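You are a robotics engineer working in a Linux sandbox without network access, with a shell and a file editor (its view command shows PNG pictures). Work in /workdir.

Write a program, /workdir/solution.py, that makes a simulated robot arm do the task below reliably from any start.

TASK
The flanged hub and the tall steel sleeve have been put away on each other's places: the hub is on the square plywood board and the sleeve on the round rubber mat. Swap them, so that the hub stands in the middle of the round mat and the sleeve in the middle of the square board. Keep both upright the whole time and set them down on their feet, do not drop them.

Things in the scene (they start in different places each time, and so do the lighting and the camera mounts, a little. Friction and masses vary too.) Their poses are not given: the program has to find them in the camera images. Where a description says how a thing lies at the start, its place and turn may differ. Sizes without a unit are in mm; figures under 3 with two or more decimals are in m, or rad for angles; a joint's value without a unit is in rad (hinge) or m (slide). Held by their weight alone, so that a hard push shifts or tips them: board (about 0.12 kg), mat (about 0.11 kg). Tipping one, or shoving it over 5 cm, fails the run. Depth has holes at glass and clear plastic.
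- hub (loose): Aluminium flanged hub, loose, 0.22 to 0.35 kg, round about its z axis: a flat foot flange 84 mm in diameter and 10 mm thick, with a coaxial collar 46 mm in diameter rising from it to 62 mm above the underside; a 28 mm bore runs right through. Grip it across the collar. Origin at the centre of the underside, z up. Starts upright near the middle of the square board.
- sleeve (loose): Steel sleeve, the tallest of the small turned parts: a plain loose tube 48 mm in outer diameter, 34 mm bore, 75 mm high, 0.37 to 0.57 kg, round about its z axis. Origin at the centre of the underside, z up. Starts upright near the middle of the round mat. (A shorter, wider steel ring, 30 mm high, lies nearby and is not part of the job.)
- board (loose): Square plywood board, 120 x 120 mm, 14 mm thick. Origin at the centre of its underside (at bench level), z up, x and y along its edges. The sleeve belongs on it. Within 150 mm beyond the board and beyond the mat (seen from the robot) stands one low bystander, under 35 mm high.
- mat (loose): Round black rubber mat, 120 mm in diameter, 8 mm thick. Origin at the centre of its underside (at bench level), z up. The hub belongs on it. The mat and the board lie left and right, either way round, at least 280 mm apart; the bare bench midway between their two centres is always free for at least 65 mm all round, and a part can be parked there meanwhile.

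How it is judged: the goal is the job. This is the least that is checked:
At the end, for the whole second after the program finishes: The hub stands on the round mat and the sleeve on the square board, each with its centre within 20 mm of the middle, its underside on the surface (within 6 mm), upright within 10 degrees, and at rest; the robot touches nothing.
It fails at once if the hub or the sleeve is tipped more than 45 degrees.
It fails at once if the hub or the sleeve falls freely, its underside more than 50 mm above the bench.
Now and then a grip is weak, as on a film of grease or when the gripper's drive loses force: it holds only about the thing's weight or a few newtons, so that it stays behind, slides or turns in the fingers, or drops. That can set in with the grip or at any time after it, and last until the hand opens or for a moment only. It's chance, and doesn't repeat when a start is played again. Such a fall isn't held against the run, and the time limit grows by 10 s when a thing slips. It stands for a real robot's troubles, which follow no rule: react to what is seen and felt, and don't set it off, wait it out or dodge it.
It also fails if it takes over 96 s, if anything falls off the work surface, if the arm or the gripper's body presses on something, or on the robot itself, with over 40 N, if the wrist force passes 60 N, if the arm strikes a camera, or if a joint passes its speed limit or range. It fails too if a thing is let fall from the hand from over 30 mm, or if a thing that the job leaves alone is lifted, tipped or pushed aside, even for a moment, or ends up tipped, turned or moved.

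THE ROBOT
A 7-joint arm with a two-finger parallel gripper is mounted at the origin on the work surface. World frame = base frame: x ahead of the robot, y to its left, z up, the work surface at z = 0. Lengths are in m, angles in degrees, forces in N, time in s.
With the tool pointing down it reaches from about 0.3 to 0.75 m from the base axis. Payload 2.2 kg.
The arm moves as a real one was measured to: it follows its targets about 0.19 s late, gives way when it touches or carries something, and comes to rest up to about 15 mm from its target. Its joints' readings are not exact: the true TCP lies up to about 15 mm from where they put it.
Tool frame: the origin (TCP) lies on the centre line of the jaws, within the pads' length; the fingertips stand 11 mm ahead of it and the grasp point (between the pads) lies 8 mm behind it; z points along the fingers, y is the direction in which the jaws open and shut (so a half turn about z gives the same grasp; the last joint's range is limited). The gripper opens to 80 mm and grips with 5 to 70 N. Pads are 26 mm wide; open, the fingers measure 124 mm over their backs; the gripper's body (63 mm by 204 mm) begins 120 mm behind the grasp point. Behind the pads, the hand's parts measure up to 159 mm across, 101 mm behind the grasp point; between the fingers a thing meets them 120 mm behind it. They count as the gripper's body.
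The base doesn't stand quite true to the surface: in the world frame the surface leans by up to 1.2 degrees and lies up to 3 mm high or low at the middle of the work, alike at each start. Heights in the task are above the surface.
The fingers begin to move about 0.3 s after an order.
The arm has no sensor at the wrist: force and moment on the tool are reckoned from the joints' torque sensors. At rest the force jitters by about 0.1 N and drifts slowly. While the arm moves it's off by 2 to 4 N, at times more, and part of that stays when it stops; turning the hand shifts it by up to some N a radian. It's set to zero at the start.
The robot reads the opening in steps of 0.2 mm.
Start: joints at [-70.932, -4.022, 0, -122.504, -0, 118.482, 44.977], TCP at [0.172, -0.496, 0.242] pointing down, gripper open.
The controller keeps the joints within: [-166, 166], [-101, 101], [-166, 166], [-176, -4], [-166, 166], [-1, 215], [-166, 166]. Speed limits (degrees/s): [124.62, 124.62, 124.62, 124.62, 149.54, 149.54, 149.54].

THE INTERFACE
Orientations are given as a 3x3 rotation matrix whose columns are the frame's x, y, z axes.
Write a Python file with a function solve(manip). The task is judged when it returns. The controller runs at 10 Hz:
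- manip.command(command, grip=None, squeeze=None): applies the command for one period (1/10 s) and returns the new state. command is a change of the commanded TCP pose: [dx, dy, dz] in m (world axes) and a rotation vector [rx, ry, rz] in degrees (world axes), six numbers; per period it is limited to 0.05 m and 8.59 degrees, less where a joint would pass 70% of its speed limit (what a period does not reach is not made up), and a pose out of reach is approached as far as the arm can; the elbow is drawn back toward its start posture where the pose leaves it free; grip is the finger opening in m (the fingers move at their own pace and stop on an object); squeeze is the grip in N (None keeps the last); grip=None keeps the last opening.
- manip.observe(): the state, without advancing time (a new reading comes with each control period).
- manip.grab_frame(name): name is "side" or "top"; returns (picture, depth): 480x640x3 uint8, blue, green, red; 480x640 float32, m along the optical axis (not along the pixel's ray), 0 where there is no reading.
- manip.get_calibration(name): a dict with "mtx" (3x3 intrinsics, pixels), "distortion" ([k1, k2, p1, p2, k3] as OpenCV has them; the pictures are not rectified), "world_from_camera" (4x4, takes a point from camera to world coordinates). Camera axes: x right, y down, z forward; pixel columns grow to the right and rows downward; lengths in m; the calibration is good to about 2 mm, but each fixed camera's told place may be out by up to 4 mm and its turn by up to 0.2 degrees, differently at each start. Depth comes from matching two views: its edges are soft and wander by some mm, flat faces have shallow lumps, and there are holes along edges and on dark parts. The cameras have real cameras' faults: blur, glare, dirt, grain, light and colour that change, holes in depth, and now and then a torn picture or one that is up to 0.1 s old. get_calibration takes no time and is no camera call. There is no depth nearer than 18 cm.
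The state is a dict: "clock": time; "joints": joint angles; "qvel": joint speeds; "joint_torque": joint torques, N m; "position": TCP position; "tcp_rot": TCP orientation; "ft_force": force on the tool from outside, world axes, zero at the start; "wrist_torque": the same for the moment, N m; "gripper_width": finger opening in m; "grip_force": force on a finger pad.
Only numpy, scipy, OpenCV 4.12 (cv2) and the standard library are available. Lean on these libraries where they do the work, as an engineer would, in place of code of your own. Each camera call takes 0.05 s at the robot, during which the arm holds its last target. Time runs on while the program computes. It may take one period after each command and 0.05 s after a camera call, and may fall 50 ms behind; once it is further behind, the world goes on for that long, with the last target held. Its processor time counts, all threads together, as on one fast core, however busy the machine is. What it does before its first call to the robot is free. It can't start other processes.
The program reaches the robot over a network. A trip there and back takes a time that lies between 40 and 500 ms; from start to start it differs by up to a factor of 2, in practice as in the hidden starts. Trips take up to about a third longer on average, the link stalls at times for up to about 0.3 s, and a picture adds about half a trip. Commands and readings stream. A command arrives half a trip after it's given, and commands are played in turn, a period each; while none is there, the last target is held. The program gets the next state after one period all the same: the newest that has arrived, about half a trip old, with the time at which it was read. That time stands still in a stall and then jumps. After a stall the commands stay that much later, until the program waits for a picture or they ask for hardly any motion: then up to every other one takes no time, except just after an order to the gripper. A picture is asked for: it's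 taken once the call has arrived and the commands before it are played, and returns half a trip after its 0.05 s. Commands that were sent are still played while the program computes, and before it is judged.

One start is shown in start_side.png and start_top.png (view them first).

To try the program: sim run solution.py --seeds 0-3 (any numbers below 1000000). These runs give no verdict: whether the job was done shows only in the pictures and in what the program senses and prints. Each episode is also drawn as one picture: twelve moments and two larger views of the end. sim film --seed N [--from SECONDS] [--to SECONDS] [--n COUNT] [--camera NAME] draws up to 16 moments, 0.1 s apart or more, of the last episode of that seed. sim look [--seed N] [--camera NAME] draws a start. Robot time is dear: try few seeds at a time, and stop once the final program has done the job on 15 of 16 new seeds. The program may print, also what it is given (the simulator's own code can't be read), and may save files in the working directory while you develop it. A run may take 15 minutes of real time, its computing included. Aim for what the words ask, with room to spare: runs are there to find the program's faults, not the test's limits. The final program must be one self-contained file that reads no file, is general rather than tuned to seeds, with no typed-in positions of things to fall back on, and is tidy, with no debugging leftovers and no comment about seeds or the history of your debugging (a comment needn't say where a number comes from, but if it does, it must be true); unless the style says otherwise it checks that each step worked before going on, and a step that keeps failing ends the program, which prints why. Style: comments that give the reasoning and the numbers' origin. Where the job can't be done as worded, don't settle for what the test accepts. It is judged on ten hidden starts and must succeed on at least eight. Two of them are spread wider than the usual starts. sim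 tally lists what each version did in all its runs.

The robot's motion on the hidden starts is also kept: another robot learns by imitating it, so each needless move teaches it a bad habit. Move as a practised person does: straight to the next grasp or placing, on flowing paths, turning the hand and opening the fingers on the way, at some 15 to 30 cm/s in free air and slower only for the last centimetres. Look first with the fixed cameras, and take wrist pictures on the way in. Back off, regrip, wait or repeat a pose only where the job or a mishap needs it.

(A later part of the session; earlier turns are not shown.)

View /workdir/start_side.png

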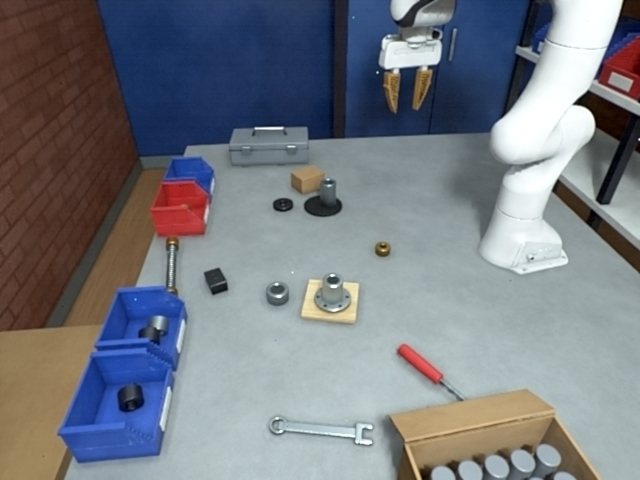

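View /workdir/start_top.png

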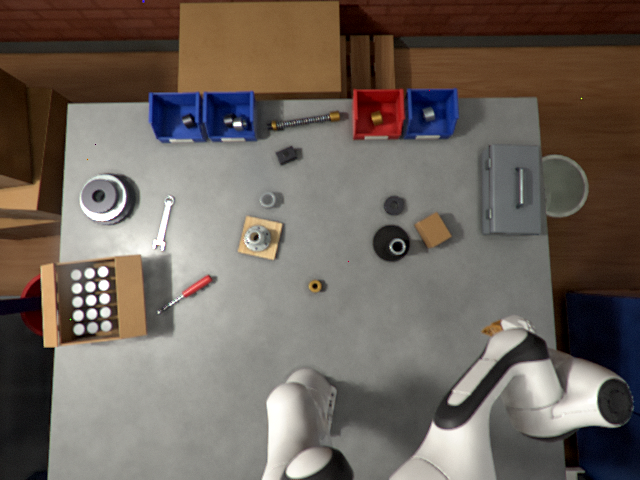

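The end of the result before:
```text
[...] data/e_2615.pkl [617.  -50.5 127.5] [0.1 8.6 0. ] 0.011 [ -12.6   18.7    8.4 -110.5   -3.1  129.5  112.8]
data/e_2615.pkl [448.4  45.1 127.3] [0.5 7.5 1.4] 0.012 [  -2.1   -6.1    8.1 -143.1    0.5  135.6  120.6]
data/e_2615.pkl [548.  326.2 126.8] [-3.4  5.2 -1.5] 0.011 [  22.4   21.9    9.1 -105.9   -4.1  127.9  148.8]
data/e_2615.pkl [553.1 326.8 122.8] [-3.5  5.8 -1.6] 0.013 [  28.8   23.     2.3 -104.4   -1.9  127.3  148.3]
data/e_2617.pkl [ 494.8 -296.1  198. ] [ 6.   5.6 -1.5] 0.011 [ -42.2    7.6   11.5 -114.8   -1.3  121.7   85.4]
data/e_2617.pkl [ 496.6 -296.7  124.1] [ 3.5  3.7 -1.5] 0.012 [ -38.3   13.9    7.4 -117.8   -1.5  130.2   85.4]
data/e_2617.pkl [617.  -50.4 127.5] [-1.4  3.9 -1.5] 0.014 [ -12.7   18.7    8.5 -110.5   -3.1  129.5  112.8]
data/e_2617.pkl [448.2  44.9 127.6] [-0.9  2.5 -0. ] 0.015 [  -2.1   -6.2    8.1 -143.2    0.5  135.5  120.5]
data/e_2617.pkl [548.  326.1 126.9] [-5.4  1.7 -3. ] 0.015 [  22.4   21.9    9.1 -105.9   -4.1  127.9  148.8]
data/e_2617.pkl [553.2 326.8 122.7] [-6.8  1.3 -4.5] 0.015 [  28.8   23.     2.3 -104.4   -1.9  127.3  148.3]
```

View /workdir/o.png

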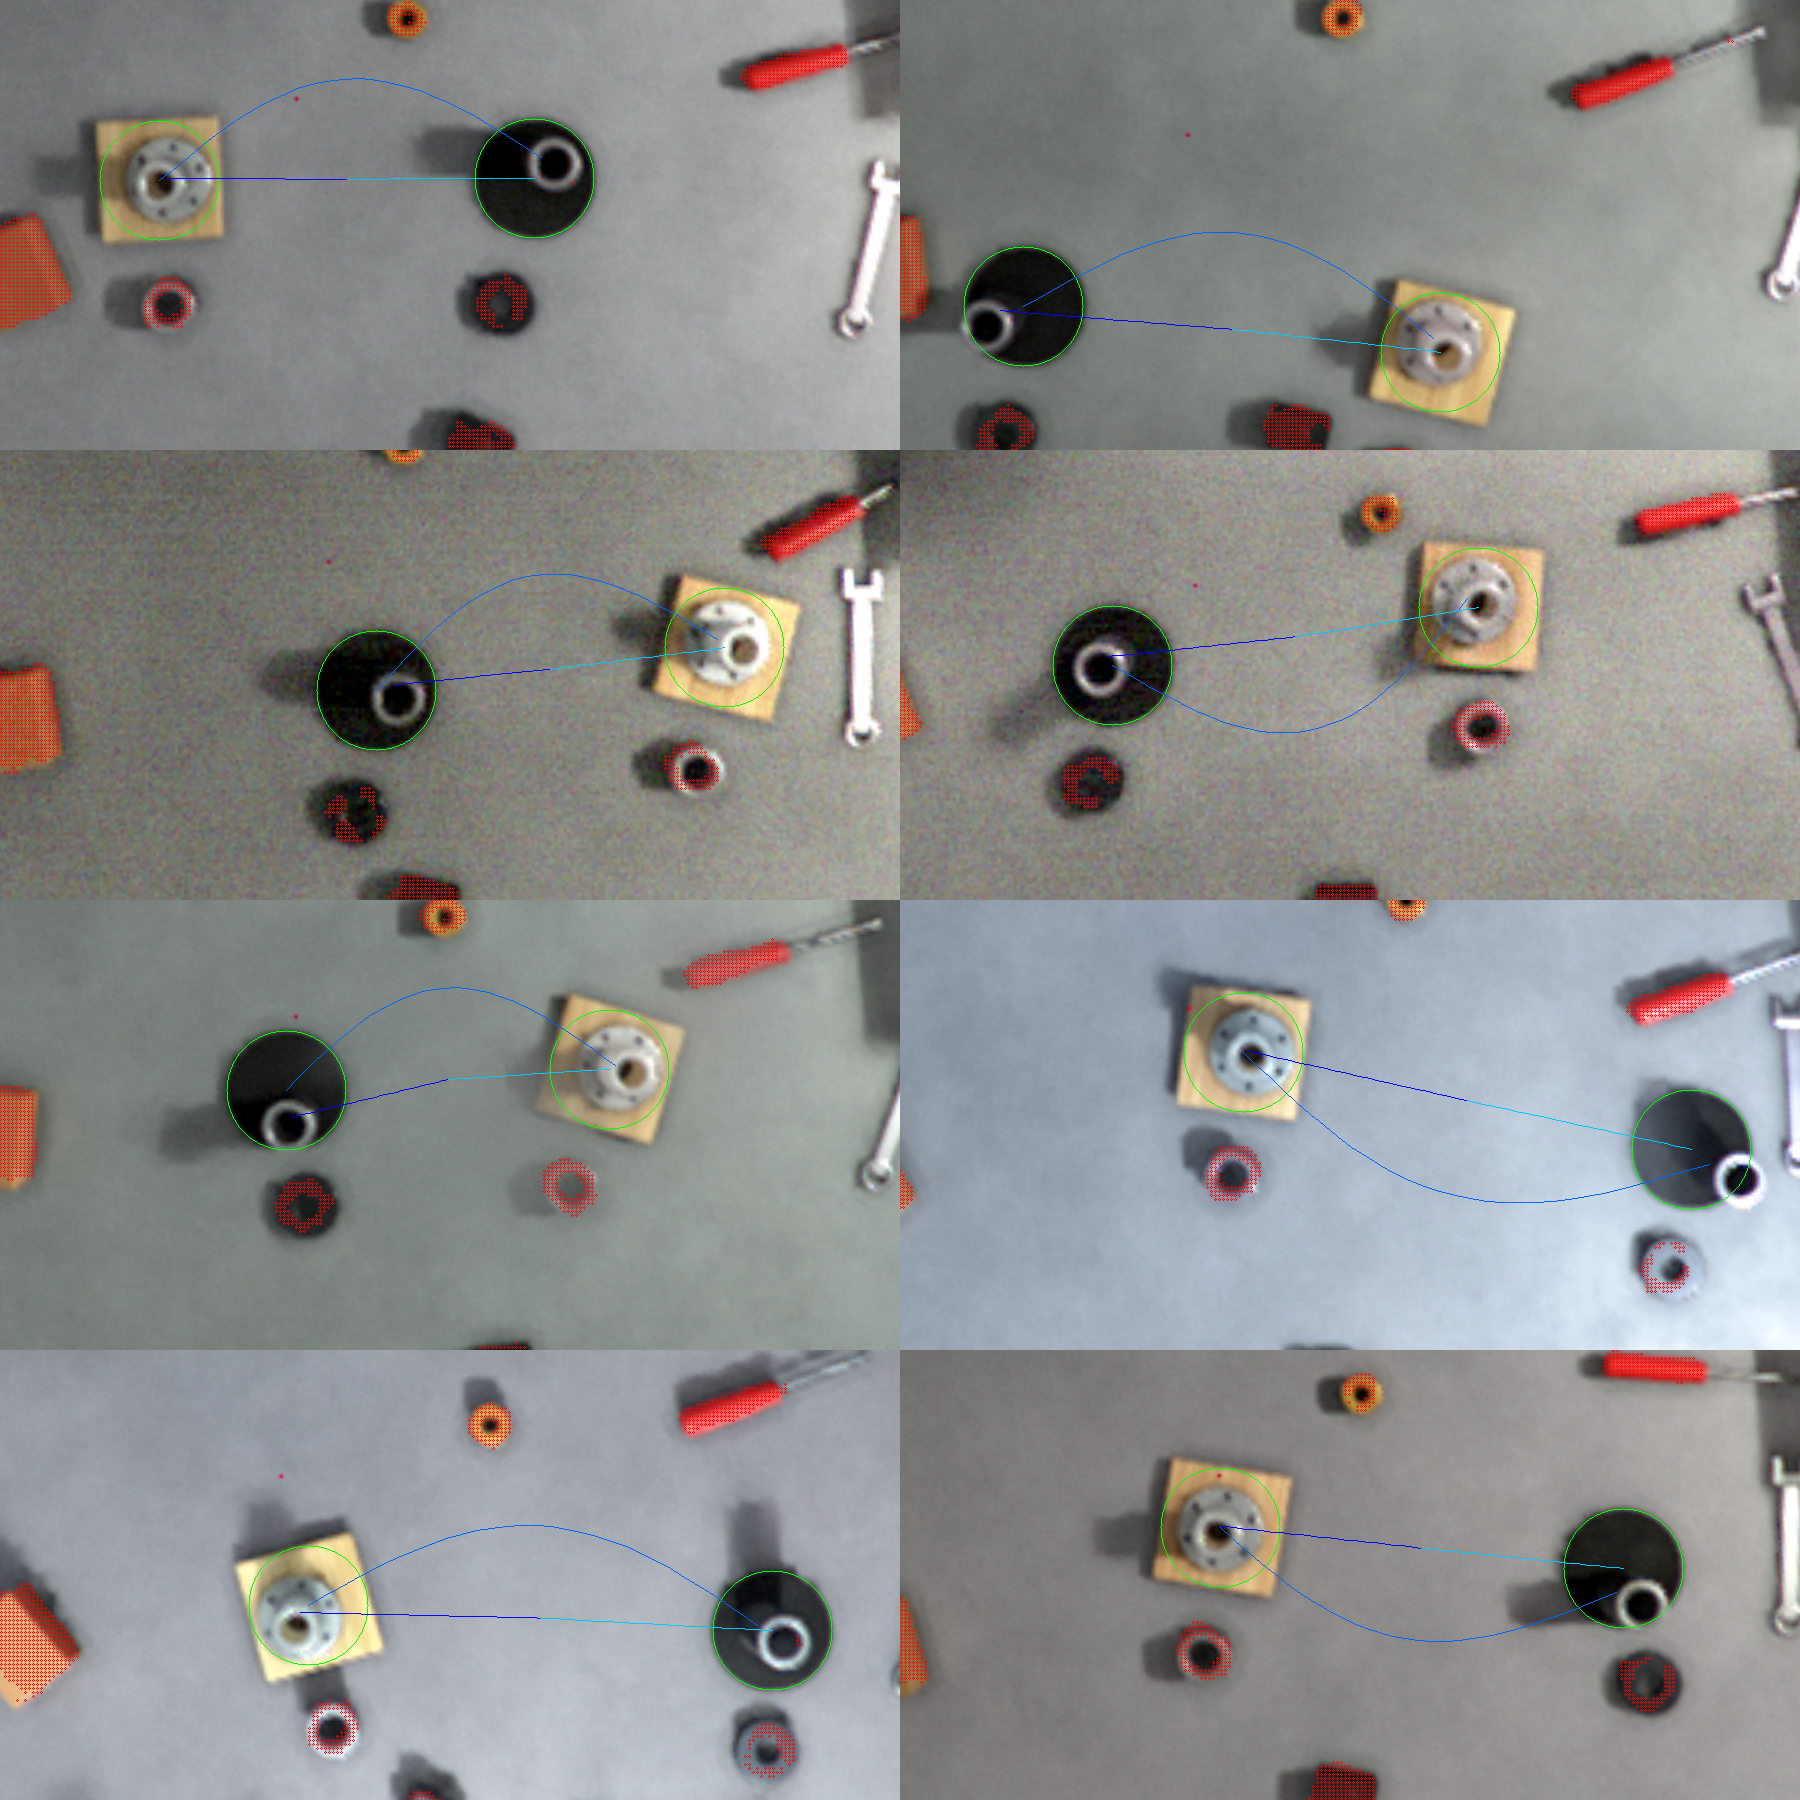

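```bash
cd /workdir; cat > tail.py <<'E'

import pickle as _p, os as _o
_LOG=[];_PICS=[]
def _wrap(cls,name):
    f=getattr(cls,name)
    def g(self,*a,**k):
        _LOG.append(('>',name,getattr(a[0],'name','') if a else ''))
        r=f(self,*a,**k)
        if name=='hand_error': _LOG.append(('>','err',None if r is None else (r*1e3).round(1)))
        if name=='locate': _LOG.append(('>','loc %s'%r,a[1].name,(a[0].place*1e3).round(1)))
        return r
    setattr(cls,name,g)
for _n in('reach','sight','grip','carry','set_down','release','rise','find','locate'):_wrap(Job,_n)
_wrap(Camera,'hand_error')
_st=Arm.step
def _step(self,*a,**k):
    try:_st(self,*a,**k)
    finally:_LOG.append(('s',self.goal.copy(),self.trim.copy(),self.state))
Arm.step=_step
_sh=Camera.shoot
def _shoot(self):
    _sh(self);_PICS.append((self.name,self.picture,self.world.astype(np.float32),self.valid,self.manip.observe()))
Camera.shoot=_shoot
def solve(manip):
    J=Job(manip)
    try:J.run()
    except Failure as f:print('stopped:',f)
    finally:
        n='logs/%d_%d.pkl'%(len(_o.listdir('logs')),_o.getpid());print(n)
        _p.dump((_LOG,_PICS,{c:manip.get_calibration(c) for c in('top','side')}),open(n,'wb'))
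E
cat > show.py <<'E'
import pickle,sys,numpy as np
np.set_printoptions(precision=1,suppress=True,linewidth=200,floatmode='fixed')
L=pickle.load(open(sys.argv[1],'rb'))[0]
a,b=(float(x) for x in sys.argv[2:4]) if len(sys.argv)>2 else (0,999);t=0
for e in L:
    if e[0]=='s':t=e[3]['clock']
    if not a<=t<=b:continue
    if e[0]=='>':print(*e)
    else:
        _,g,tr,s=e;print('%.2f'%t,g*1e3,(s['position']-g)*1e3,'tr',tr*1e3,'F',s['ft_force'],'w%.1f g%.1f'%(s['gripper_width']*1e3,s['grip_force']))
E
mkdir -p logs; cat solution.py tail.py > dbg.py; sim run dbg.py --seeds 0; python3 show.py logs/0_*
```

```text
seed 0: ran (28.37 s, 0.31 s of it while the program computed)
  peaks (forces smoothed over 0.04 s; joint_speed as a share of its limit): {'wrist_N': 10.39, 'joint_speed': 0.27}
  printed:
    the sleeve is not in the hand; looking for it
    stopped: the sleeve is not seen standing upright
    logs/0_6600.pkl
seed 0 drawn, picture: /workdir/pics/film_12_0.png
1 run
> reach sleeve
0.78 [ 173.1 -492.6  239.8] [-2.1 -2.0  0.7] tr [0.0 0.0 0.0] F [-0.1 -0.0 -0.1] w80.6 g0.0
0.88 [ 179.0 -486.9  237.7] [-8.0 -7.8  2.8] tr [0.0 0.0 0.0] F [ 0.1 -0.0 -0.0] w80.6 g0.0
0.98 [ 188.9 -477.2  234.2] [-18.0 -17.5   6.3] tr [ 0.0 -0.0  0.0] F [ 0.1 -0.2  0.0] w80.6 g0.0
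1.07 [ 202.9 -463.6  229.2] [-31.7 -30.6  10.9] tr [ 0.0 -0.0  0.0] F [-0.4 -0.6  0.3] w80.6 g0.0
1.18 [ 220.7 -446.2  222.9] [-47.0 -45.1  15.1] tr [ 0.0 -0.0  0.1] F [-0.6 -0.6  0.3] w80.6 g0.0
1.27 [ 239.7 -427.7  216.2] [-60.6 -58.5  18.7] tr [ 0.1 -0.0  0.3] F [-0.4 -1.2  0.8] w80.6 g0.0
1.38 [ 258.7 -409.2  209.4] [-65.7 -65.5  19.3] tr [ 0.2 -0.0  0.6] F [-1.3 -0.2 -0.6] w80.6 g0.0
1.48 [ 277.8 -390.7  202.7] [-67.7 -69.8  19.8] tr [0.2 0.2 1.2] F [-1.2 -0.4 -0.8] w80.6 g0.0
1.58 [ 296.8 -372.2  196.0] [-67.0 -70.7  20.0] tr [0.1 0.7 1.9] F [-0.8  0.5 -0.4] w80.6 g0.0
1.69 [ 315.8 -353.6  189.2] [-63.9 -68.1  19.9] tr [-0.1  1.3  2.6] F [-1.0  0.8 -1.6] w80.6 g0.0
1.78 [ 334.8 -335.1  182.5] [-65.1 -68.5  21.2] tr [-0.5  1.8  3.1] F [-0.3  1.1 -1.4] w80.6 g0.0
1.88 [ 353.8 -316.6  175.8] [-67.7 -69.7  22.8] tr [-0.9  2.2  3.5] F [-0.2  1.0 -1.7] w80.6 g0.0
1.98 [ 372.8 -298.1  169.0] [-67.6 -67.9  23.4] tr [-1.1  2.5  3.8] F [ 0.7  1.5 -1.6] w80.6 g0.0
2.08 [ 391.9 -279.6  162.3] [-68.7 -67.4  24.4] tr [-1.3  2.7  3.9] F [-1.3  0.5 -2.2] w80.6 g0.0
2.17 [ 410.9 -261.1  155.5] [-71.7 -67.9  26.3] tr [-1.4  2.7  3.9] F [-0.9  1.2 -2.8] w80.6 g0.0
2.28 [ 429.9 -242.5  148.8] [-72.2 -65.1  28.3] tr [-1.3  2.4  3.8] F [-2.6  1.9 -0.8] w80.6 g0.0
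2.39 [ 448.9 -224.0  142.1] [-72.3 -62.5  30.0] tr [-1.0  1.9  3.3] F [-2.0  0.3 -2.4] w80.6 g0.0
2.49 [ 467.9 -205.5  135.3] [-73.6 -61.5  30.7] tr [-0.6  1.2  2.5] F [-0.8 -0.6 -2.4] w80.6 g0.0
2.58 [ 485.7 -188.2  129.0] [-75.8 -60.5  30.1] tr [0.0 0.3 1.6] F [ 0.4  0.5 -0.6] w80.6 g0.0
2.68 [ 499.7 -174.6  124.1] [-72.3 -54.0  27.5] tr [ 0.9 -0.9  0.8] F [-0.8  0.2 -1.5] w80.6 g0.0
2.79 [ 509.6 -164.9  120.5] [-62.8 -43.8  23.6] tr [ 2.0 -2.1  0.1] F [-1.2  0.7 -1.0] w80.6 g0.0
2.89 [ 515.6 -159.1  118.4] [-51.0 -32.9  19.0] tr [ 3.1 -3.3 -0.5] F [-0.4  0.2 -0.7] w80.6 g0.0
2.98 [ 517.6 -157.1  117.7] [-38.0 -21.6  13.9] tr [ 4.3 -4.5 -1.0] F [ 0.2  1.7 -0.8] w80.6 g0.0
3.09 [ 517.6 -157.1  117.7] [-23.4  -9.4   7.6] tr [ 5.3 -5.7 -1.5] F [ 1.5  1.8 -1.7] w80.6 g0.0
3.19 [ 517.6 -157.1  117.7] [-13.4  -1.8   3.1] tr [ 6.3 -6.8 -1.7] F [ 1.0  0.1 -1.6] w80.6 g0.0
3.29 [ 517.6 -157.1  117.7] [-7.0  1.6  0.1] tr [ 7.2 -7.6 -1.8] F [ 0.2  0.7 -0.5] w80.6 g0.0
3.39 [ 517.6 -157.1  117.7] [-3.8  0.9 -1.4] tr [ 7.8 -8.2 -1.7] F [-0.5  0.2 -0.4] w80.6 g0.0
> sight sleeve
> hand_error 
> err [ 0.1  4.2 -4.4]
> locate sleeve
> loc True side [ 516.9 -156.9    8.0]
3.77 [ 517.4 -158.1  115.0] [ 0.2 -4.4  1.1] tr [ 7.6 -7.8 -1.3] F [-1.7  0.7 -1.1] w80.6 g0.0
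3.88 [ 516.9 -160.4  107.6] [ 1.0 -1.9  8.5] tr [ 7.3 -7.3 -0.9] F [-1.7  0.5 -1.1] w80.6 g0.0
3.97 [ 516.8 -161.1   98.9] [ 1.1 -1.1 17.1] tr [ 7.2 -6.5 -0.7] F [-1.7  0.7 -1.0] w80.6 g0.0
4.08 [ 516.8 -161.1   90.2] [ 0.6 -1.7 24.8] tr [ 7.2 -5.9 -0.8] F [-1.8  1.3 -0.5] w80.6 g0.0
4.17 [ 516.8 -161.1   81.5] [ 0.7 -2.8 30.2] tr [ 7.1 -5.3 -1.0] F [-1.4  1.3 -0.2] w80.6 g0.0
4.26 [ 516.8 -161.1   72.8] [ 1.4 -3.6 33.9] tr [ 7.1 -4.6 -1.2] F [ 0.2  0.3 -0.2] w80.6 g0.0
4.36 [ 516.8 -161.1   65.0] [ 2.3 -3.9 33.2] tr [ 6.9 -4.0 -1.2] F [-1.1  0.2 -2.3] w80.6 g0.0
4.46 [ 516.8 -161.1   62.1] [ 2.6 -3.5 26.3] tr [ 6.6 -3.4 -1.3] F [-0.5  0.1 -1.6] w80.6 g0.0
> grip sleeve
4.58 [ 516.8 -161.1   62.1] [ 2.7 -2.5 14.9] tr [ 6.2 -2.9 -1.3] F [-0.8  0.2 -1.1] w80.6 g0.0
4.67 [ 516.8 -161.1   62.1] [ 2.5 -1.7  6.3] tr [ 5.8 -2.5 -1.2] F [-1.8  0.7 -1.3] w80.6 g0.0
4.76 [ 516.8 -161.1   62.1] [ 2.3 -1.0  1.2] tr [ 5.4 -2.2 -1.2] F [-1.2  0.2 -1.6] w80.6 g0.0
4.88 [ 516.8 -161.1   62.1] [ 2.2 -0.7 -1.8] tr [ 5.4 -2.2 -1.2] F [-1.5  0.1 -1.3] w80.6 g0.0
4.97 [ 516.8 -161.1   62.1] [ 2.3 -0.7 -2.0] tr [ 5.4 -2.2 -1.2] F [-1.6  0.3 -1.1] w78.9 g0.0
5.07 [ 516.8 -161.1   62.1] [ 2.4 -0.8 -2.1] tr [ 5.4 -2.2 -1.2] F [-1.6  0.2 -0.9] w70.5 g0.0
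5.17 [ 516.8 -161.1   62.1] [ 2.3 -1.0 -2.3] tr [ 5.4 -2.2 -1.2] F [-2.0 -0.0 -0.8] w59.9 g0.0
5.28 [ 516.8 -161.1   62.1] [ 2.3 -1.3 -2.4] tr [ 5.4 -2.2 -1.2] F [-1.8  0.1 -0.9] w49.8 g0.4
5.37 [ 516.8 -161.1   62.1] [ 3.1 -1.4 -2.3] tr [ 5.4 -2.2 -1.2] F [-1.5  0.7  0.2] w44.7 g49.9
5.47 [ 516.8 -161.1   62.1] [ 3.2 -1.4 -2.3] tr [ 5.4 -2.2 -1.2] F [-1.9  0.8  1.3] w44.7 g49.9
> carry sleeve
5.56 [ 516.8 -161.1   65.2] [ 3.2 -1.4 -5.3] tr [ 4.9 -2.0 -0.9] F [-1.8  0.8  1.3] w44.7 g49.9
5.67 [ 516.8 -161.1   74.0] [  3.2  -1.4 -14.1] tr [ 4.4 -1.8 -0.5] F [-1.7  1.0  1.4] w44.7 g49.9
5.78 [ 516.7 -160.9   88.3] [  3.3  -1.6 -28.4] tr [ 3.9 -1.6 -0.2] F [-1.5  1.1  0.3] w44.7 g49.9
5.86 [ 515.4 -155.2   98.1] [  4.7  -7.2 -38.0] tr [ 3.4 -1.4  0.1] F [-0.9  1.4 -2.7] w44.7 g49.9
5.96 [ 512.5 -142.3   99.5] [  7.8 -20.4 -39.0] tr [ 2.9 -1.2  0.4] F [-1.4  0.4 -6.2] w44.7 g49.9
6.07 [ 508.2 -123.3   99.8] [ 12.8 -40.6 -35.5] tr [ 2.4 -1.0  0.7] F [-1.0  0.7 -6.9] w44.7 g49.9
6.17 [ 503.4 -102.0  100.2] [ 17.9 -61.1 -27.6] tr [ 1.8 -0.6  0.7] F [-0.8  0.2 -6.3] w44.7 g49.9
6.28 [498.5 -80.7 100.5] [ 23.0 -75.5 -18.4] tr [ 1.1 -0.3  0.7] F [ 0.2 -0.9 -5.6] w44.7 g49.9
6.37 [493.7 -59.3 100.9] [ 26.0 -84.2 -14.2] tr [ 0.4 -1.0  0.7] F [ 0.8 -0.5 -4.6] w44.7 g49.9
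6.47 [488.9 -38.1 101.3] [ 25.7 -85.1 -13.2] tr [-0.6 -1.4  1.9] F [-1.0 -0.2 -4.2] w44.7 g49.9
6.58 [485.0 -20.9 101.6] [ 22.2 -76.0 -13.7] tr [-1.5 -1.7  3.1] F [-0.9  1.0 -4.9] w44.7 g49.9
6.67 [482.5 -10.0  99.0] [ 17.4 -63.1 -11.2] tr [-2.2 -1.8  4.3] F [-1.4  2.2 -4.9] w44.7 g49.9
> set_down 
6.78 [481.7  -6.3  88.4] [ 11.3 -44.8   0.4] tr [-2.6 -2.0  4.3] F [-1.9  1.8 -5.7] w44.7 g49.9
6.88 [481.7  -6.3  80.7] [  5.0 -26.2   9.8] tr [-2.8 -2.1  4.3] F [-2.0  3.0 -5.6] w44.7 g49.9
6.97 [481.7  -6.3  74.4] [ -0.5 -12.5  17.2] tr [-2.6 -2.1  4.3] F [-2.2  2.7 -3.5] w44.7 g49.9
7.06 [481.7  -6.3  68.1] [-3.8 -5.9 21.5] tr [-2.2 -1.6  4.3] F [-2.3  1.8 -4.3] w44.7 g49.9
7.17 [481.7  -6.3  62.8] [-7.4 -2.8 21.0] tr [-1.6 -0.9  4.3] F [-1.7  2.1 -4.0] w44.7 g49.9
7.27 [481.7  -6.3  59.8] [-10.1  -2.8  18.1] tr [-0.5 -0.5  4.3] F [-1.0  2.1 -5.1] w44.7 g49.9
7.37 [481.7  -6.3  56.8] [-11.0  -3.3  15.2] tr [ 0.7 -0.1  4.3] F [-1.0  0.7 -5.2] w44.7 g49.9
7.47 [481.7  -6.3  53.8] [-10.8  -3.3  12.0] tr [1.9 0.4 4.3] F [ 0.5 -0.2 -5.9] w44.7 g49.9
7.57 [481.7  -6.3  50.8] [-10.5  -2.7  10.4] tr [3.1 0.9 4.3] F [ 0.6  0.8 -5.3] w44.7 g49.9
7.66 [481.7  -6.3  47.8] [-10.3  -1.8   9.8] tr [4.3 1.3 4.3] F [ 1.1  1.2 -5.7] w44.7 g49.9
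7.76 [481.7  -6.3  44.8] [-9.9 -0.8  9.6] tr [5.5 1.6 4.3] F [ 1.2  1.7 -5.7] w44.7 g49.9
7.88 [481.7  -6.3  41.8] [-8.2 -0.7 12.4] tr [6.7 1.7 4.3] F [ 0.4  1.5 -0.8] w44.7 g49.9
7.97 [481.7  -6.3  38.8] [-7.2 -0.4 15.4] tr [7.9 1.8 4.3] F [-0.1  0.9 -0.1] w44.7 g49.9
8.07 [481.7  -6.3  38.8] [-5.8 -0.2 15.3] tr [9.0 1.9 4.3] F [-0.3  1.4  2.6] w44.7 g49.9
8.17 [481.7  -6.3  54.1] [-4.3 -0.0 -0.1] tr [9.0 1.9 4.3] F [-1.0  1.2  4.4] w44.7 g49.9
> release 
8.28 [481.7  -6.3  54.1] [-2.5  0.0 -0.1] tr [9.0 1.9 4.3] F [-1.6  0.9  5.9] w44.7 g49.9
8.37 [481.7  -6.3  54.1] [-1.0  0.1  0.0] tr [9.0 1.9 4.3] F [-0.9  0.5  1.8] w44.7 g49.9
8.47 [481.7  -6.3  54.1] [-0.1  0.4  0.2] tr [9.0 1.9 4.3] F [-0.1  0.7 -2.8] w44.7 g49.9
8.57 [481.7  -6.3  54.1] [0.1 0.5 0.2] tr [9.0 1.9 4.3] F [-0.1  1.0 -2.6] w44.7 g49.9
8.67 [481.7  -6.3  54.1] [0.2 0.5 0.2] tr [9.0 1.9 4.3] F [-0.1  0.8 -3.3] w45.8 g14.8
8.78 [481.7  -6.3  54.1] [1.1 0.3 0.7] tr [9.0 1.9 4.3] F [ 0.4  0.8 -0.7] w54.0 g0.0
> reach hub
8.88 [481.7  -6.3  57.0] [ 2.9  0.2 -1.0] tr [8.8 1.8 4.1] F [ 0.1  1.1 -0.6] w63.7 g0.0
8.96 [481.7  -6.3  65.2] [ 3.8  0.1 -8.7] tr [8.4 1.8 3.9] F [-0.1  0.8 -0.4] w72.2 g0.0
9.07 [481.7  -6.3  79.0] [  4.1   0.0 -22.3] tr [7.8 1.8 3.5] F [-0.5  0.5 -0.5] w79.1 g0.0
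9.15 [481.6  -5.8  98.1] [  4.5  -0.6 -41.1] tr [7.2 1.8 3.5] F [-0.6  0.7 -0.7] w79.8 g0.0
9.27 [481.1   1.2 113.3] [  7.2  -7.7 -54.5] tr [6.5 1.8 3.5] F [-0.6  0.8 -0.2] w80.0 g0.0
9.37 [479.8  16.3 120.3] [  9.6 -23.3 -55.5] tr [5.5 1.8 3.5] F [ 0.6  1.2 -1.9] w80.0 g0.0
9.45 [478.0  38.6 120.8] [ 12.2 -46.1 -45.9] tr [4.3 1.9 3.5] F [-1.1  0.1 -2.1] w80.0 g0.0
9.57 [475.8  65.1 120.8] [ 15.6 -70.3 -24.7] tr [3.1 2.1 3.5] F [-1.1 -0.9 -0.8] w80.0 g0.0
9.68 [473.6  91.9 120.8] [ 17.4 -88.5  -9.6] tr [1.9 2.0 3.5] F [-1.6 -3.6  0.6] w80.0 g0.0
9.78 [471.5 116.6 120.8] [ 18.5 -95.8  -0.7] tr [0.7 1.6 3.6] F [-1.0 -3.2  0.1] w80.0 g0.0
9.88 [469.9 135.9 120.8] [ 18.0 -89.5   2.0] tr [-0.5  1.4  3.6] F [-0.4 -1.3  0.7] w80.0 g0.0
9.96 [468.8 149.7 120.8] [ 15.9 -79.2   1.6] tr [-1.7  1.2  3.3] F [-1.0 -2.0  0.2] w80.0 g0.0
10.07 [468.1 157.9 120.8] [ 10.4 -55.2   1.4] tr [-2.9  1.0  3.0] F [-1.1  1.8 -1.0] w80.0 g0.0
10.18 [467.8 160.8 120.8] [  5.2 -35.4   1.4] tr [-3.7  0.9  2.8] F [ 0.3  1.3 -0.9] w80.0 g0.0
10.26 [467.8 160.8 120.8] [  1.3 -21.5   1.4] tr [-4.1  0.9  2.6] F [-0.7  0.4 -1.0] w80.0 g0.0
10.37 [467.8 160.8 120.8] [ -2.2 -10.1   1.4] tr [-4.0  0.9  2.4] F [-1.0  0.2  0.0] w80.0 g0.0
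10.47 [467.8 160.8 120.8] [-3.9 -5.0  1.4] tr [-3.6  1.0  2.2] F [-0.3  1.1 -0.8] w80.0 g0.0
10.56 [467.8 160.8 120.8] [-4.3 -3.9  1.4] tr [-2.9  1.0  2.0] F [-0.8  0.9 -0.7] w80.0 g0.0
> sight hub
> hand_error 
> err [-3.6  1.1 -4.5]
> locate hub
> loc True side [466.6 166.0  14.0]
10.97 [468.2 161.4 118.3] [-4.6 -5.5  3.2] tr [-2.2  1.1  1.9] F [-0.6  0.7 -0.4] w80.0 g0.0
11.08 [469.3 163.2 111.6] [-5.8 -7.2  9.8] tr [-1.6  1.4  1.8] F [-0.6  0.8 -0.7] w80.0 g0.0
11.18 [470.0 164.5 103.5] [-6.6 -8.4 17.7] tr [-0.9  2.1  1.7] F [-0.7  0.8 -0.6] w80.0 g0.0
11.28 [470.2 164.8  95.3] [-7.3 -8.7 25.0] tr [-0.3  2.8  1.6] F [-1.6  0.5 -0.6] w80.0 g0.0
11.38 [470.2 164.8  87.0] [-8.7 -8.1 30.3] tr [0.5 3.5 1.7] F [-1.7  0.4 -0.4] w80.0 g0.0
11.48 [470.2 164.8  78.8] [-9.8 -6.4 32.6] tr [1.4 4.2 2.0] F [-1.5  0.6 -1.3] w80.0 g0.0
11.58 [470.2 164.8  70.6] [-9.6 -4.2 33.2] tr [2.6 4.8 2.4] F [-0.7  1.3 -1.1] w80.0 g0.0
11.68 [470.2 164.8  63.5] [-9.1 -2.4 31.6] tr [3.8 5.3 2.6] F [-0.7  0.9 -0.3] w80.0 g0.0
11.77 [470.2 164.8  60.9] [-8.7 -1.4 26.9] tr [5.0 5.7 2.6] F [-0.6  0.4 -0.7] w80.0 g0.0
> grip hub
11.87 [470.2 164.8  60.9] [-7.9 -0.4 18.6] tr [6.2 5.9 2.6] F [-0.3  0.6 -1.9] w80.0 g0.0
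11.98 [470.2 164.8  60.9] [-6.9  0.7  9.9] tr [7.4 6.0 2.6] F [ 0.8  0.2 -1.6] w80.0 g0.0
12.07 [470.2 164.8  60.9] [-6.0  1.3  4.9] tr [8.5 5.9 2.7] F [ 0.5  0.3 -2.1] w80.0 g0.0
12.18 [470.2 164.8  60.9] [-4.7  1.8  2.3] tr [8.5 5.9 2.7] F [ 0.2  0.1 -2.2] w80.0 g0.0
12.28 [470.2 164.8  60.9] [-2.7  2.2  2.0] tr [8.5 5.9 2.7] F [-0.4  0.6 -1.6] w78.9 g0.0
12.38 [470.2 164.8  60.9] [-0.9  2.5  2.7] tr [8.5 5.9 2.7] F [-0.9  1.0 -0.9] w70.7 g0.0
12.47 [470.2 164.8  60.9] [0.1 2.5 3.1] tr [8.5 5.9 2.7] F [-0.6  1.1 -1.3] w62.7 g0.0
12.58 [470.2 164.8  60.9] [0.4 2.4 3.3] tr [8.5 5.9 2.7] F [-0.2  1.1 -1.3] w51.1 g0.0
12.68 [470.2 164.8  60.9] [0.9 2.6 3.5] tr [8.5 5.9 2.7] F [-1.3  0.5 -0.4] w43.3 g49.9
12.77 [470.2 164.8  60.9] [1.0 2.6 3.4] tr [8.5 5.9 2.7] F [-1.6  0.6  0.5] w43.3 g49.9
> carry hub
12.88 [470.2 164.8  63.8] [1.0 2.6 0.6] tr [8.3 5.5 2.1] F [-1.9  0.8  1.2] w43.3 g49.9
12.97 [470.2 164.8  72.1] [ 1.0  2.6 -7.8] tr [8.2 5.1 1.6] F [-1.8  0.6  1.3] w43.3 g49.9
13.07 [469.6 163.9  85.1] [  1.7   3.5 -20.7] tr [8.0 4.7 1.1] F [-1.6  0.7  0.7] w43.3 g49.9
13.17 [464.8 157.3  92.3] [  6.6  10.1 -27.8] tr [7.9 4.3 1.0] F [-1.4  1.1 -1.1] w43.3 g49.8
13.28 [455.8 144.9  92.5] [ 16.2  22.5 -27.7] tr [7.7 3.9 1.1] F [-0.8  0.4 -5.1] w43.3 g49.8
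13.37 [444.1 128.2  92.2] [ 29.4  38.9 -25.6] tr [7.4 3.5 1.0] F [-0.9  1.1 -4.9] w43.3 g49.8
13.47 [432.4 110.5  91.9] [ 41.9  54.1 -20.2] tr [6.9 3.2 1.1] F [-2.1  2.2 -4.8] w43.3 g49.8
13.57 [421.3  92.3  91.5] [ 51.9  65.7 -14.1] tr [6.3 3.2 1.1] F [-1.0  2.5 -3.7] w43.3 g49.8
13.68 [411.3  73.6  91.2] [ 54.7  70.8 -10.8] tr [5.8 4.2 1.2] F [-0.1  1.0 -4.1] w43.3 g49.8
13.78 [402.8  54.1  90.8] [ 50.9  72.5 -10.2] tr [4.7 4.9 2.4] F [ 0.6  1.4 -4.3] w43.3 g49.8
13.88 [396.4  33.8  90.4] [ 42.0  71.2 -10.2] tr [3.7 5.7 3.6] F [-1.1  2.8 -3.2] w43.3 g49.8
13.97 [392.7  12.9  90.0] [34.4 75.6 -9.7] tr [2.6 6.2 4.8] F [-3.2  1.6 -3.4] w43.3 g49.8
14.08 [392.1  -8.3  89.6] [20.9 74.8 -8.3] tr [1.6 6.6 6.0] F [-1.6  1.6 -3.9] w43.3 g49.8
14.17 [395.1 -29.3  89.3] [ 9.7 80.6 -6.8] tr [1.0 6.8 7.2] F [-1.3  1.3 -3.4] w43.3 g49.8
14.28 [401.3 -49.6  88.9] [-4.6 80.9 -4.6] tr [0.6 6.9 8.4] F [-2.1  1.1 -4.2] w43.3 g49.8
14.36 [410.1 -69.0  88.6] [-17.3  83.8  -2.8] tr [0.5 7.0 9.3] F [-1.4  0.9 -4.3] w43.3 g49.8
14.47 [421.0 -87.2  88.3] [-29.6  78.5  -0.5] tr [0.5 7.0 9.9] F [-0.9 -0.4 -4.1] w43.3 g49.8
14.58 [ 433.4 -104.4   88.0] [-40.9  74.4   1.2] tr [ 0.7  7.1 10.2] F [-1.7 -0.1 -5.6] w41.1 g50.0
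14.68 [ 446.9 -120.9   87.7] [-50.6  72.6   4.1] tr [ 1.0  7.2 10.2] F [-1.7  1.3 -6.0] w41.1 g50.0
14.78 [ 461.1 -136.7   87.5] [-57.5  72.1   7.2] tr [1.6 7.5 9.8] F [-1.0  1.2 -4.7] w41.1 g50.0
14.87 [ 475.1 -151.5   87.2] [-61.4  70.6   9.7] tr [2.2 7.7 8.9] F [-1.3 -0.0 -3.9] w41.1 g50.0
14.97 [ 485.8 -162.4   86.4] [-57.7  62.2  11.6] tr [2.6 8.0 7.7] F [-1.3  0.9 -4.4] w41.1 g50.0
15.08 [ 491.1 -167.9   79.2] [-46.8  49.5  18.3] tr [2.8 8.1 6.5] F [-1.9  0.4 -3.3] w41.1 g50.0
> set_down 
15.17 [ 491.9 -168.6   72.2] [-34.9  37.5  24.0] tr [2.8 8.3 6.5] F [-2.9 -0.5 -3.5] w41.1 g50.0
15.27 [ 491.9 -168.6   66.2] [-21.1  24.0  27.4] tr [2.7 8.2 6.5] F [-0.9 -0.6 -3.0] w41.1 g50.0
15.38 [ 491.9 -168.6   60.1] [-9.9 12.3 27.1] tr [2.5 8.1 6.5] F [-0.7 -1.8 -4.1] w41.1 g50.0
15.47 [ 491.9 -168.6   55.0] [-7.2  7.8 25.4] tr [2.4 7.9 6.5] F [-1.1 -0.7 -4.8] w41.1 g50.0
15.57 [ 491.9 -168.6   52.0] [-8.0  6.5 19.4] tr [2.7 7.5 6.5] F [-0.7 -1.7 -4.6] w41.1 g50.0
15.68 [ 491.9 -168.6   49.0] [-9.1  7.5 15.4] tr [3.9 6.5 6.5] F [ 0.7  0.2 -5.2] w41.1 g50.0
15.76 [ 491.9 -168.6   46.0] [-9.4  8.3 13.9] tr [5.1 5.4 6.5] F [ 1.3  1.0 -4.8] w41.1 g50.0
15.88 [ 491.9 -168.6   43.0] [-9.2  8.5 12.1] tr [6.3 4.2 6.5] F [-0.4  1.2 -4.5] w41.1 g50.0
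15.96 [ 491.9 -168.6   40.0] [-9.1  7.8 14.2] tr [7.5 3.0 6.5] F [-3.4  3.2  1.0] w41.1 g50.0
16.08 [ 491.9 -168.6   37.0] [-8.9  7.5 17.2] tr [8.7 1.8 6.5] F [-3.7  3.0  1.8] w41.1 g50.0
16.18 [ 491.9 -168.6   54.1] [-8.9  7.4 -0.1] tr [8.7 1.8 6.5] F [-4.8  3.6  3.7] w41.1 g50.0
> release 
16.28 [ 491.9 -168.6   54.1] [-8.9  7.3 -0.2] tr [8.7 1.8 6.5] F [-6.5  4.4  6.4] w41.1 g50.0
16.38 [ 491.9 -168.6   54.1] [-8.6  7.1 -0.1] tr [8.7 1.8 6.5] F [-4.3  3.4  0.8] w41.1 g50.0
16.40 [ 491.9 -168.6   54.1] [-8.4  7.0  0.0] tr [8.7 1.8 6.5] F [-2.9  2.6 -2.6] w41.1 g50.0
16.57 [ 491.9 -168.6   54.1] [-3.1  4.1  1.7] tr [8.7 1.8 6.5] F [ 0.5  2.0 -4.9] w41.1 g50.0
16.68 [ 491.9 -168.6   54.1] [-1.1  3.1  1.9] tr [8.7 1.8 6.5] F [-0.2  2.0 -5.0] w42.2 g28.3
16.77 [ 491.9 -168.6   54.1] [-0.4  3.0  1.9] tr [8.7 1.8 6.5] F [-0.6  2.1 -2.4] w49.8 g0.0
16.88 [ 491.9 -168.6   54.1] [1.7 2.5 3.2] tr [8.7 1.8 6.5] F [ 0.1  1.6 -1.6] w59.3 g0.0
> reach sleeve
16.98 [ 491.9 -168.6   57.0] [3.3 2.2 1.3] tr [8.5 1.5 6.0] F [ 0.3  0.8 -1.7] w70.3 g0.0
17.07 [ 491.9 -168.6   65.5] [ 3.7  2.2 -6.9] tr [8.0 1.1 5.4] F [ 0.0  1.1 -1.5] w78.1 g0.0
17.18 [ 491.9 -168.6   79.6] [  3.8   2.4 -21.1] tr [7.4 0.8 4.7] F [-0.1  0.9 -1.5] w79.8 g0.0
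17.27 [ 491.7 -167.2   98.6] [  4.3   0.8 -39.9] tr [6.8 0.4 4.5] F [-0.0  0.7 -1.9] w80.0 g0.0
17.38 [ 490.9 -158.2  111.9] [  6.9  -9.0 -51.5] tr [6.2 0.1 4.5] F [-0.1 -0.0 -2.4] w80.0 g0.0
17.48 [ 489.4 -140.7  116.8] [ 10.5 -27.1 -50.9] tr [ 5.3 -0.1  4.5] F [-1.0 -1.5 -3.4] w80.0 g0.0
17.57 [ 487.2 -116.8  116.9] [ 13.8 -50.5 -39.0] tr [ 4.1 -0.3  4.5] F [-1.2 -1.5 -4.5] w80.0 g0.0
17.66 [484.8 -89.6 116.9] [ 17.2 -75.1 -25.5] tr [ 2.9 -0.5  4.6] F [-2.3 -2.0 -3.3] w80.0 g0.0
17.78 [482.4 -62.6 116.9] [ 20.7 -90.8  -6.9] tr [ 1.7 -0.9  4.7] F [-1.9  0.2  0.4] w80.0 g0.0
17.86 [480.3 -39.2 116.9] [  22.7 -101.8   -0.5] tr [ 0.5 -1.2  5.1] F [-1.3  0.4 -0.6] w80.0 g0.0
17.98 [478.7 -21.7 114.5] [ 21.1 -90.8   4.2] tr [-0.7 -1.5  5.1] F [-0.7 -1.1  0.7] w80.0 g0.0
18.08 [477.9 -12.1 107.4] [ 16.5 -68.4   9.6] tr [-1.9 -1.7  4.8] F [0.5 1.5 0.2] w80.0 g0.0
18.18 [477.5  -8.1  99.6] [ 11.7 -44.2  16.3] tr [-3.1 -1.8  4.8] F [-0.7  1.3 -2.2] w80.0 g0.0
18.28 [477.4  -6.5  91.0] [  6.5 -23.4  24.0] tr [-4.2 -2.0  4.9] F [ 0.1  0.7 -1.5] w80.0 g0.0
18.38 [477.4  -6.3  82.3] [  1.9 -10.1  30.5] tr [-4.9 -2.1  5.0] F [-1.0 -0.0 -0.2] w80.0 g0.0
18.48 [477.4  -6.3  73.5] [-1.8 -3.2 34.3] tr [-5.0 -2.2  4.8] F [ 0.2 -0.2  0.4] w80.0 g0.0
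18.57 [477.4  -6.3  64.8] [-5.5 -2.0 37.2] tr [-4.7 -2.5  4.6] F [-0.1 -0.5  1.3] w80.0 g0.0
18.67 [477.4  -6.3  57.0] [-8.0 -2.1 38.9] tr [-3.8 -2.7  4.5] F [-1.2 -0.0 -0.5] w80.0 g0.0
18.77 [477.4  -6.3  54.1] [-9.5 -2.2 33.3] tr [-2.6 -2.5  4.5] F [-1.3  0.7 -1.0] w80.0 g0.0
> grip sleeve
18.88 [477.4  -6.3  54.1] [-9.9 -2.2 23.9] tr [-1.4 -2.2  4.5] F [-0.1 -0.8 -0.8] w80.0 g0.0
18.98 [477.4  -6.3  54.1] [-9.6 -2.2 15.3] tr [-0.2 -1.9  4.5] F [ 0.1 -0.9 -1.4] w80.0 g0.0
19.08 [477.4  -6.3  54.1] [-9.5 -2.1  8.2] tr [ 1.0 -1.5  4.5] F [ 0.7 -1.1 -1.3] w80.0 g0.0
19.18 [477.4  -6.3  54.1] [-9.8 -2.0  4.3] tr [ 1.0 -1.5  4.5] F [-0.0  0.0 -1.4] w80.0 g0.0
19.27 [477.4  -6.3  54.1] [-9.7 -2.0  3.3] tr [ 1.0 -1.5  4.5] F [ 0.2  0.5 -1.2] w79.5 g0.0
19.38 [477.4  -6.3  54.1] [-8.4 -1.9  4.0] tr [ 1.0 -1.5  4.5] F [ 0.4  0.2 -2.2] w71.5 g0.4
19.48 [477.4  -6.3  54.1] [-7.0 -1.6  4.8] tr [ 1.0 -1.5  4.5] F [ 0.8  0.6 -2.2] w61.8 g0.4
19.56 [477.4  -6.3  54.1] [-6.4 -1.4  5.1] tr [ 1.0 -1.5  4.5] F [ 1.2  0.8 -1.7] w54.4 g0.3
19.68 [477.4  -6.3  54.1] [-6.3 -1.1  5.1] tr [ 1.0 -1.5  4.5] F [-0.2  0.6 -0.1] w43.7 g50.0
19.76 [477.4  -6.3  54.1] [-6.3 -1.1  5.1] tr [ 1.0 -1.5  4.5] F [-0.2  0.9 -0.0] w43.7 g50.0
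> rise 
19.88 [477.4  -6.3  57.1] [-6.3 -1.1  2.0] tr [ 2.0 -1.4  3.8] F [-0.3  0.9  0.3] w43.7 g50.0
19.97 [477.4  -6.3  66.0] [-6.3 -1.1 -6.8] tr [ 2.9 -1.2  3.0] F [-0.1  0.8  0.4] w43.7 g50.0
20.07 [477.4  -6.3  80.8] [ -6.3  -1.1 -21.6] tr [ 3.8 -1.0  2.2] F [-0.4  0.9  0.1] w43.7 g50.0
20.18 [477.4  -6.3 100.1] [ -6.1  -1.1 -40.8] tr [ 4.8 -0.9  1.9] F [ 0.0  0.9 -2.1] w43.7 g49.9
20.27 [477.4  -6.3 114.9] [ -5.6  -1.0 -55.3] tr [ 5.7 -0.7  1.9] F [-0.2  0.5 -5.6] w43.7 g49.9
20.38 [477.4  -6.3 123.8] [ -3.1  -0.7 -61.5] tr [ 6.6 -0.6  2.0] F [-0.2 -0.2 -6.5] w43.7 g49.9
20.48 [477.4  -6.3 126.8] [ -0.0  -0.5 -54.8] tr [ 7.0 -0.5  2.0] F [ 1.8  0.1 -7.0] w43.7 g49.9
20.58 [477.4  -6.3 126.8] [  3.4  -0.6 -39.6] tr [ 7.0 -0.4  2.0] F [ 1.3  1.1 -5.2] w43.7 g49.9
20.68 [477.4  -6.3 126.8] [  6.2  -0.7 -23.9] tr [ 6.5 -0.3  2.0] F [ 1.1  0.5 -5.2] w43.7 g49.9
20.78 [477.4  -6.3 126.8] [  7.2  -0.7 -12.9] tr [ 5.6 -0.2  2.0] F [-0.2  1.4 -3.3] w43.7 g49.9
20.88 [477.4  -6.3 126.8] [ 7.0 -0.5 -8.3] tr [ 4.5 -0.1  2.1] F [-1.0  0.7 -3.5] w43.7 g49.9
20.98 [477.4  -6.3 126.8] [ 6.6 -0.4 -7.9] tr [ 3.5 -0.0  2.1] F [-0.8  0.9 -5.0] w43.7 g49.9
> release 
21.08 [477.4  -6.3 126.8] [ 6.1 -0.4 -8.1] tr [ 3.5 -0.0  2.1] F [-0.9  0.6 -4.6] w43.7 g49.9
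21.17 [477.4  -6.3 126.8] [ 5.8 -0.4 -8.3] tr [ 3.5 -0.0  2.1] F [-0.8  0.8 -4.3] w43.7 g49.9
21.27 [477.4  -6.3 126.8] [ 5.2 -0.4 -8.8] tr [ 3.5 -0.0  2.1] F [-0.8  1.0 -4.1] w43.7 g49.9
21.38 [477.4  -6.3 126.8] [ 4.7 -0.3 -9.1] tr [ 3.5 -0.0  2.1] F [-1.0  1.2 -3.9] w43.7 g49.9
21.48 [477.4  -6.3 126.8] [ 4.5 -0.3 -9.3] tr [ 3.5 -0.0  2.1] F [-1.0  1.4 -3.9] w44.3 g32.3
21.58 [477.4  -6.3 126.8] [ 4.7 -0.3 -8.7] tr [ 3.5 -0.0  2.1] F [-0.6  1.2 -0.5] w52.1 g0.0
21.68 [477.4  -6.3 126.8] [ 5.5 -0.4 -6.9] tr [ 3.5 -0.0  2.1] F [-0.6  1.3 -1.1] w61.0 g0.0
21.77 [477.4  -6.3 126.8] [ 6.2 -0.5 -5.3] tr [ 3.5 -0.0  2.1] F [-0.3  1.9 -0.6] w70.1 g0.0
> find sleeve
> locate sleeve
> loc False side [471.0  -7.4   0.0]
> locate sleeve
> loc False top [471.0  -7.4   0.0]
> locate sleeve
> loc False side [471.0  -7.4   0.0]
> locate sleeve
> loc False top [471.0  -7.4   0.0]
23.08 [477.4  -6.3 129.8] [ 6.7 -0.5 -7.2] tr [2.5 0.1 2.9] F [-0.5  1.7 -0.6] w80.0 g0.0
23.18 [477.4  -6.3 138.4] [  6.7  -0.5 -15.8] tr [1.5 0.1 3.5] F [-0.6  1.7 -0.5] w80.0 g0.0
23.27 [477.4  -6.3 152.9] [  6.6  -0.5 -30.3] tr [0.5 0.2 4.1] F [-0.4  1.8 -0.9] w80.0 g0.0
23.38 [477.4  -6.3 173.2] [  5.8  -0.5 -49.5] tr [-0.5  0.3  4.8] F [-0.4  1.5 -1.3] w80.0 g0.0
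23.48 [477.1  -6.8 197.4] [  4.4  -0.0 -69.1] tr [-1.3  0.4  5.2] F [-0.4  2.1 -1.4] w80.0 g0.0
23.57 [474.6 -10.7 216.8] [  5.7   4.0 -80.0] tr [-2.0  0.4  5.2] F [-0.0  0.3 -2.3] w80.0 g0.0
23.68 [469.4 -19.0 231.7] [ 10.2  12.2 -76.6] tr [-2.4  0.5  5.2] F [-2.0 -0.7 -1.5] w80.0 g0.0
23.77 [460.4 -33.4 242.4] [ 18.9  26.4 -64.4] tr [-2.8  0.6  5.2] F [-1.0  0.1 -1.3] w80.0 g0.0
23.88 [448.5 -52.3 246.6] [ 29.5  43.6 -44.5] tr [-3.1  0.7  5.2] F [-0.4  0.5 -0.5] w80.0 g0.0
23.97 [434.4 -74.7 246.8] [ 40.2  62.2 -25.8] tr [-3.3  0.8  5.2] F [-1.4  2.0 -2.3] w80.0 g0.0
24.06 [419.8 -98.1 246.8] [ 48.9  77.5 -11.8] tr [-3.5  0.8  5.2] F [-0.1  1.2 -3.0] w80.0 g0.0
24.06 [ 405.2 -121.4  246.8] [ 63.6 100.9 -11.8] tr [-3.6  0.7  4.9] F [-0.1  1.2 -3.0] w80.0 g0.0
24.06 [ 390.5 -144.7  246.8] [ 78.2 124.2 -11.8] tr [-3.7  0.6  4.6] F [-0.1  1.2 -3.0] w80.0 g0.0
24.38 [ 375.9 -168.0  246.8] [58.4 81.8  2.9] tr [-3.8  0.5  4.4] F [-0.8 -2.5  0.9] w80.0 g0.0
24.47 [ 361.3 -191.4  246.8] [64.9 93.4  2.2] tr [-4.5  1.0  3.9] F [-2.4 -1.5 -0.3] w80.0 g0.0
24.58 [ 346.6 -214.7  246.8] [ 71.0 105.8   1.3] tr [-5.2  1.5  3.6] F [-0.3  3.2  0.4] w80.0 g0.0
24.68 [ 332.0 -238.0  246.8] [ 75.3 112.4   0.3] tr [-5.6  1.9  3.4] F [-1.8  3.4  0.4] w80.0 g0.0
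24.77 [ 318.2 -260.0  246.8] [ 76.6 112.8  -0.1] tr [-6.2  2.2  3.4] F [-1.4  2.8 -0.8] w80.0 g0.0
24.87 [ 307.4 -277.2  246.8] [ 73.1 106.3  -0.2] tr [-6.8  2.6  3.4] F [-1.3  0.8 -1.2] w80.0 g0.0
24.98 [ 299.7 -289.5  246.8] [62.9 91.4 -0.1] tr [-7.5  3.0  3.4] F [-0.3 -0.1 -1.3] w80.0 g0.0
25.07 [ 295.1 -296.8  246.8] [51.2 75.3  0.0] tr [-8.1  3.3  3.5] F [-0.9  0.7 -1.9] w80.0 g0.0
25.18 [ 293.5 -299.3  246.8] [36.1 54.1  0.2] tr [-8.6  3.6  3.5] F [-0.9  0.4 -2.6] w80.0 g0.0
25.27 [ 293.5 -299.3  246.8] [22.6 36.8 -0.3] tr [-8.8  3.7  3.4] F [-1.1 -0.5 -0.7] w80.0 g0.0
25.38 [ 293.5 -299.3  246.8] [ 9.0 21.4 -1.3] tr [-8.7  3.7  3.5] F [-0.2 -0.0 -0.9] w80.0 g0.0
25.48 [ 293.5 -299.3  246.8] [ 0.9 12.9 -1.6] tr [-8.2  3.4  3.7] F [-0.8 -0.0 -0.4] w80.0 g0.0
25.57 [ 293.5 -299.3  246.8] [-4.4  7.5 -1.6] tr [-7.5  2.9  3.9] F [-0.9 -0.2  0.0] w80.0 g0.0
25.68 [ 293.5 -299.3  246.8] [-7.1  4.8 -1.6] tr [-6.5  2.3  4.2] F [-0.7  0.1  0.4] w80.0 g0.0
> locate sleeve
> loc False side [471.0  -7.4   0.0]
> locate sleeve
> loc False top [471.0  -7.4   0.0]
> locate sleeve
> loc False side [471.0  -7.4   0.0]
> locate sleeve
> loc False top [471.0  -7.4   0.0]
```

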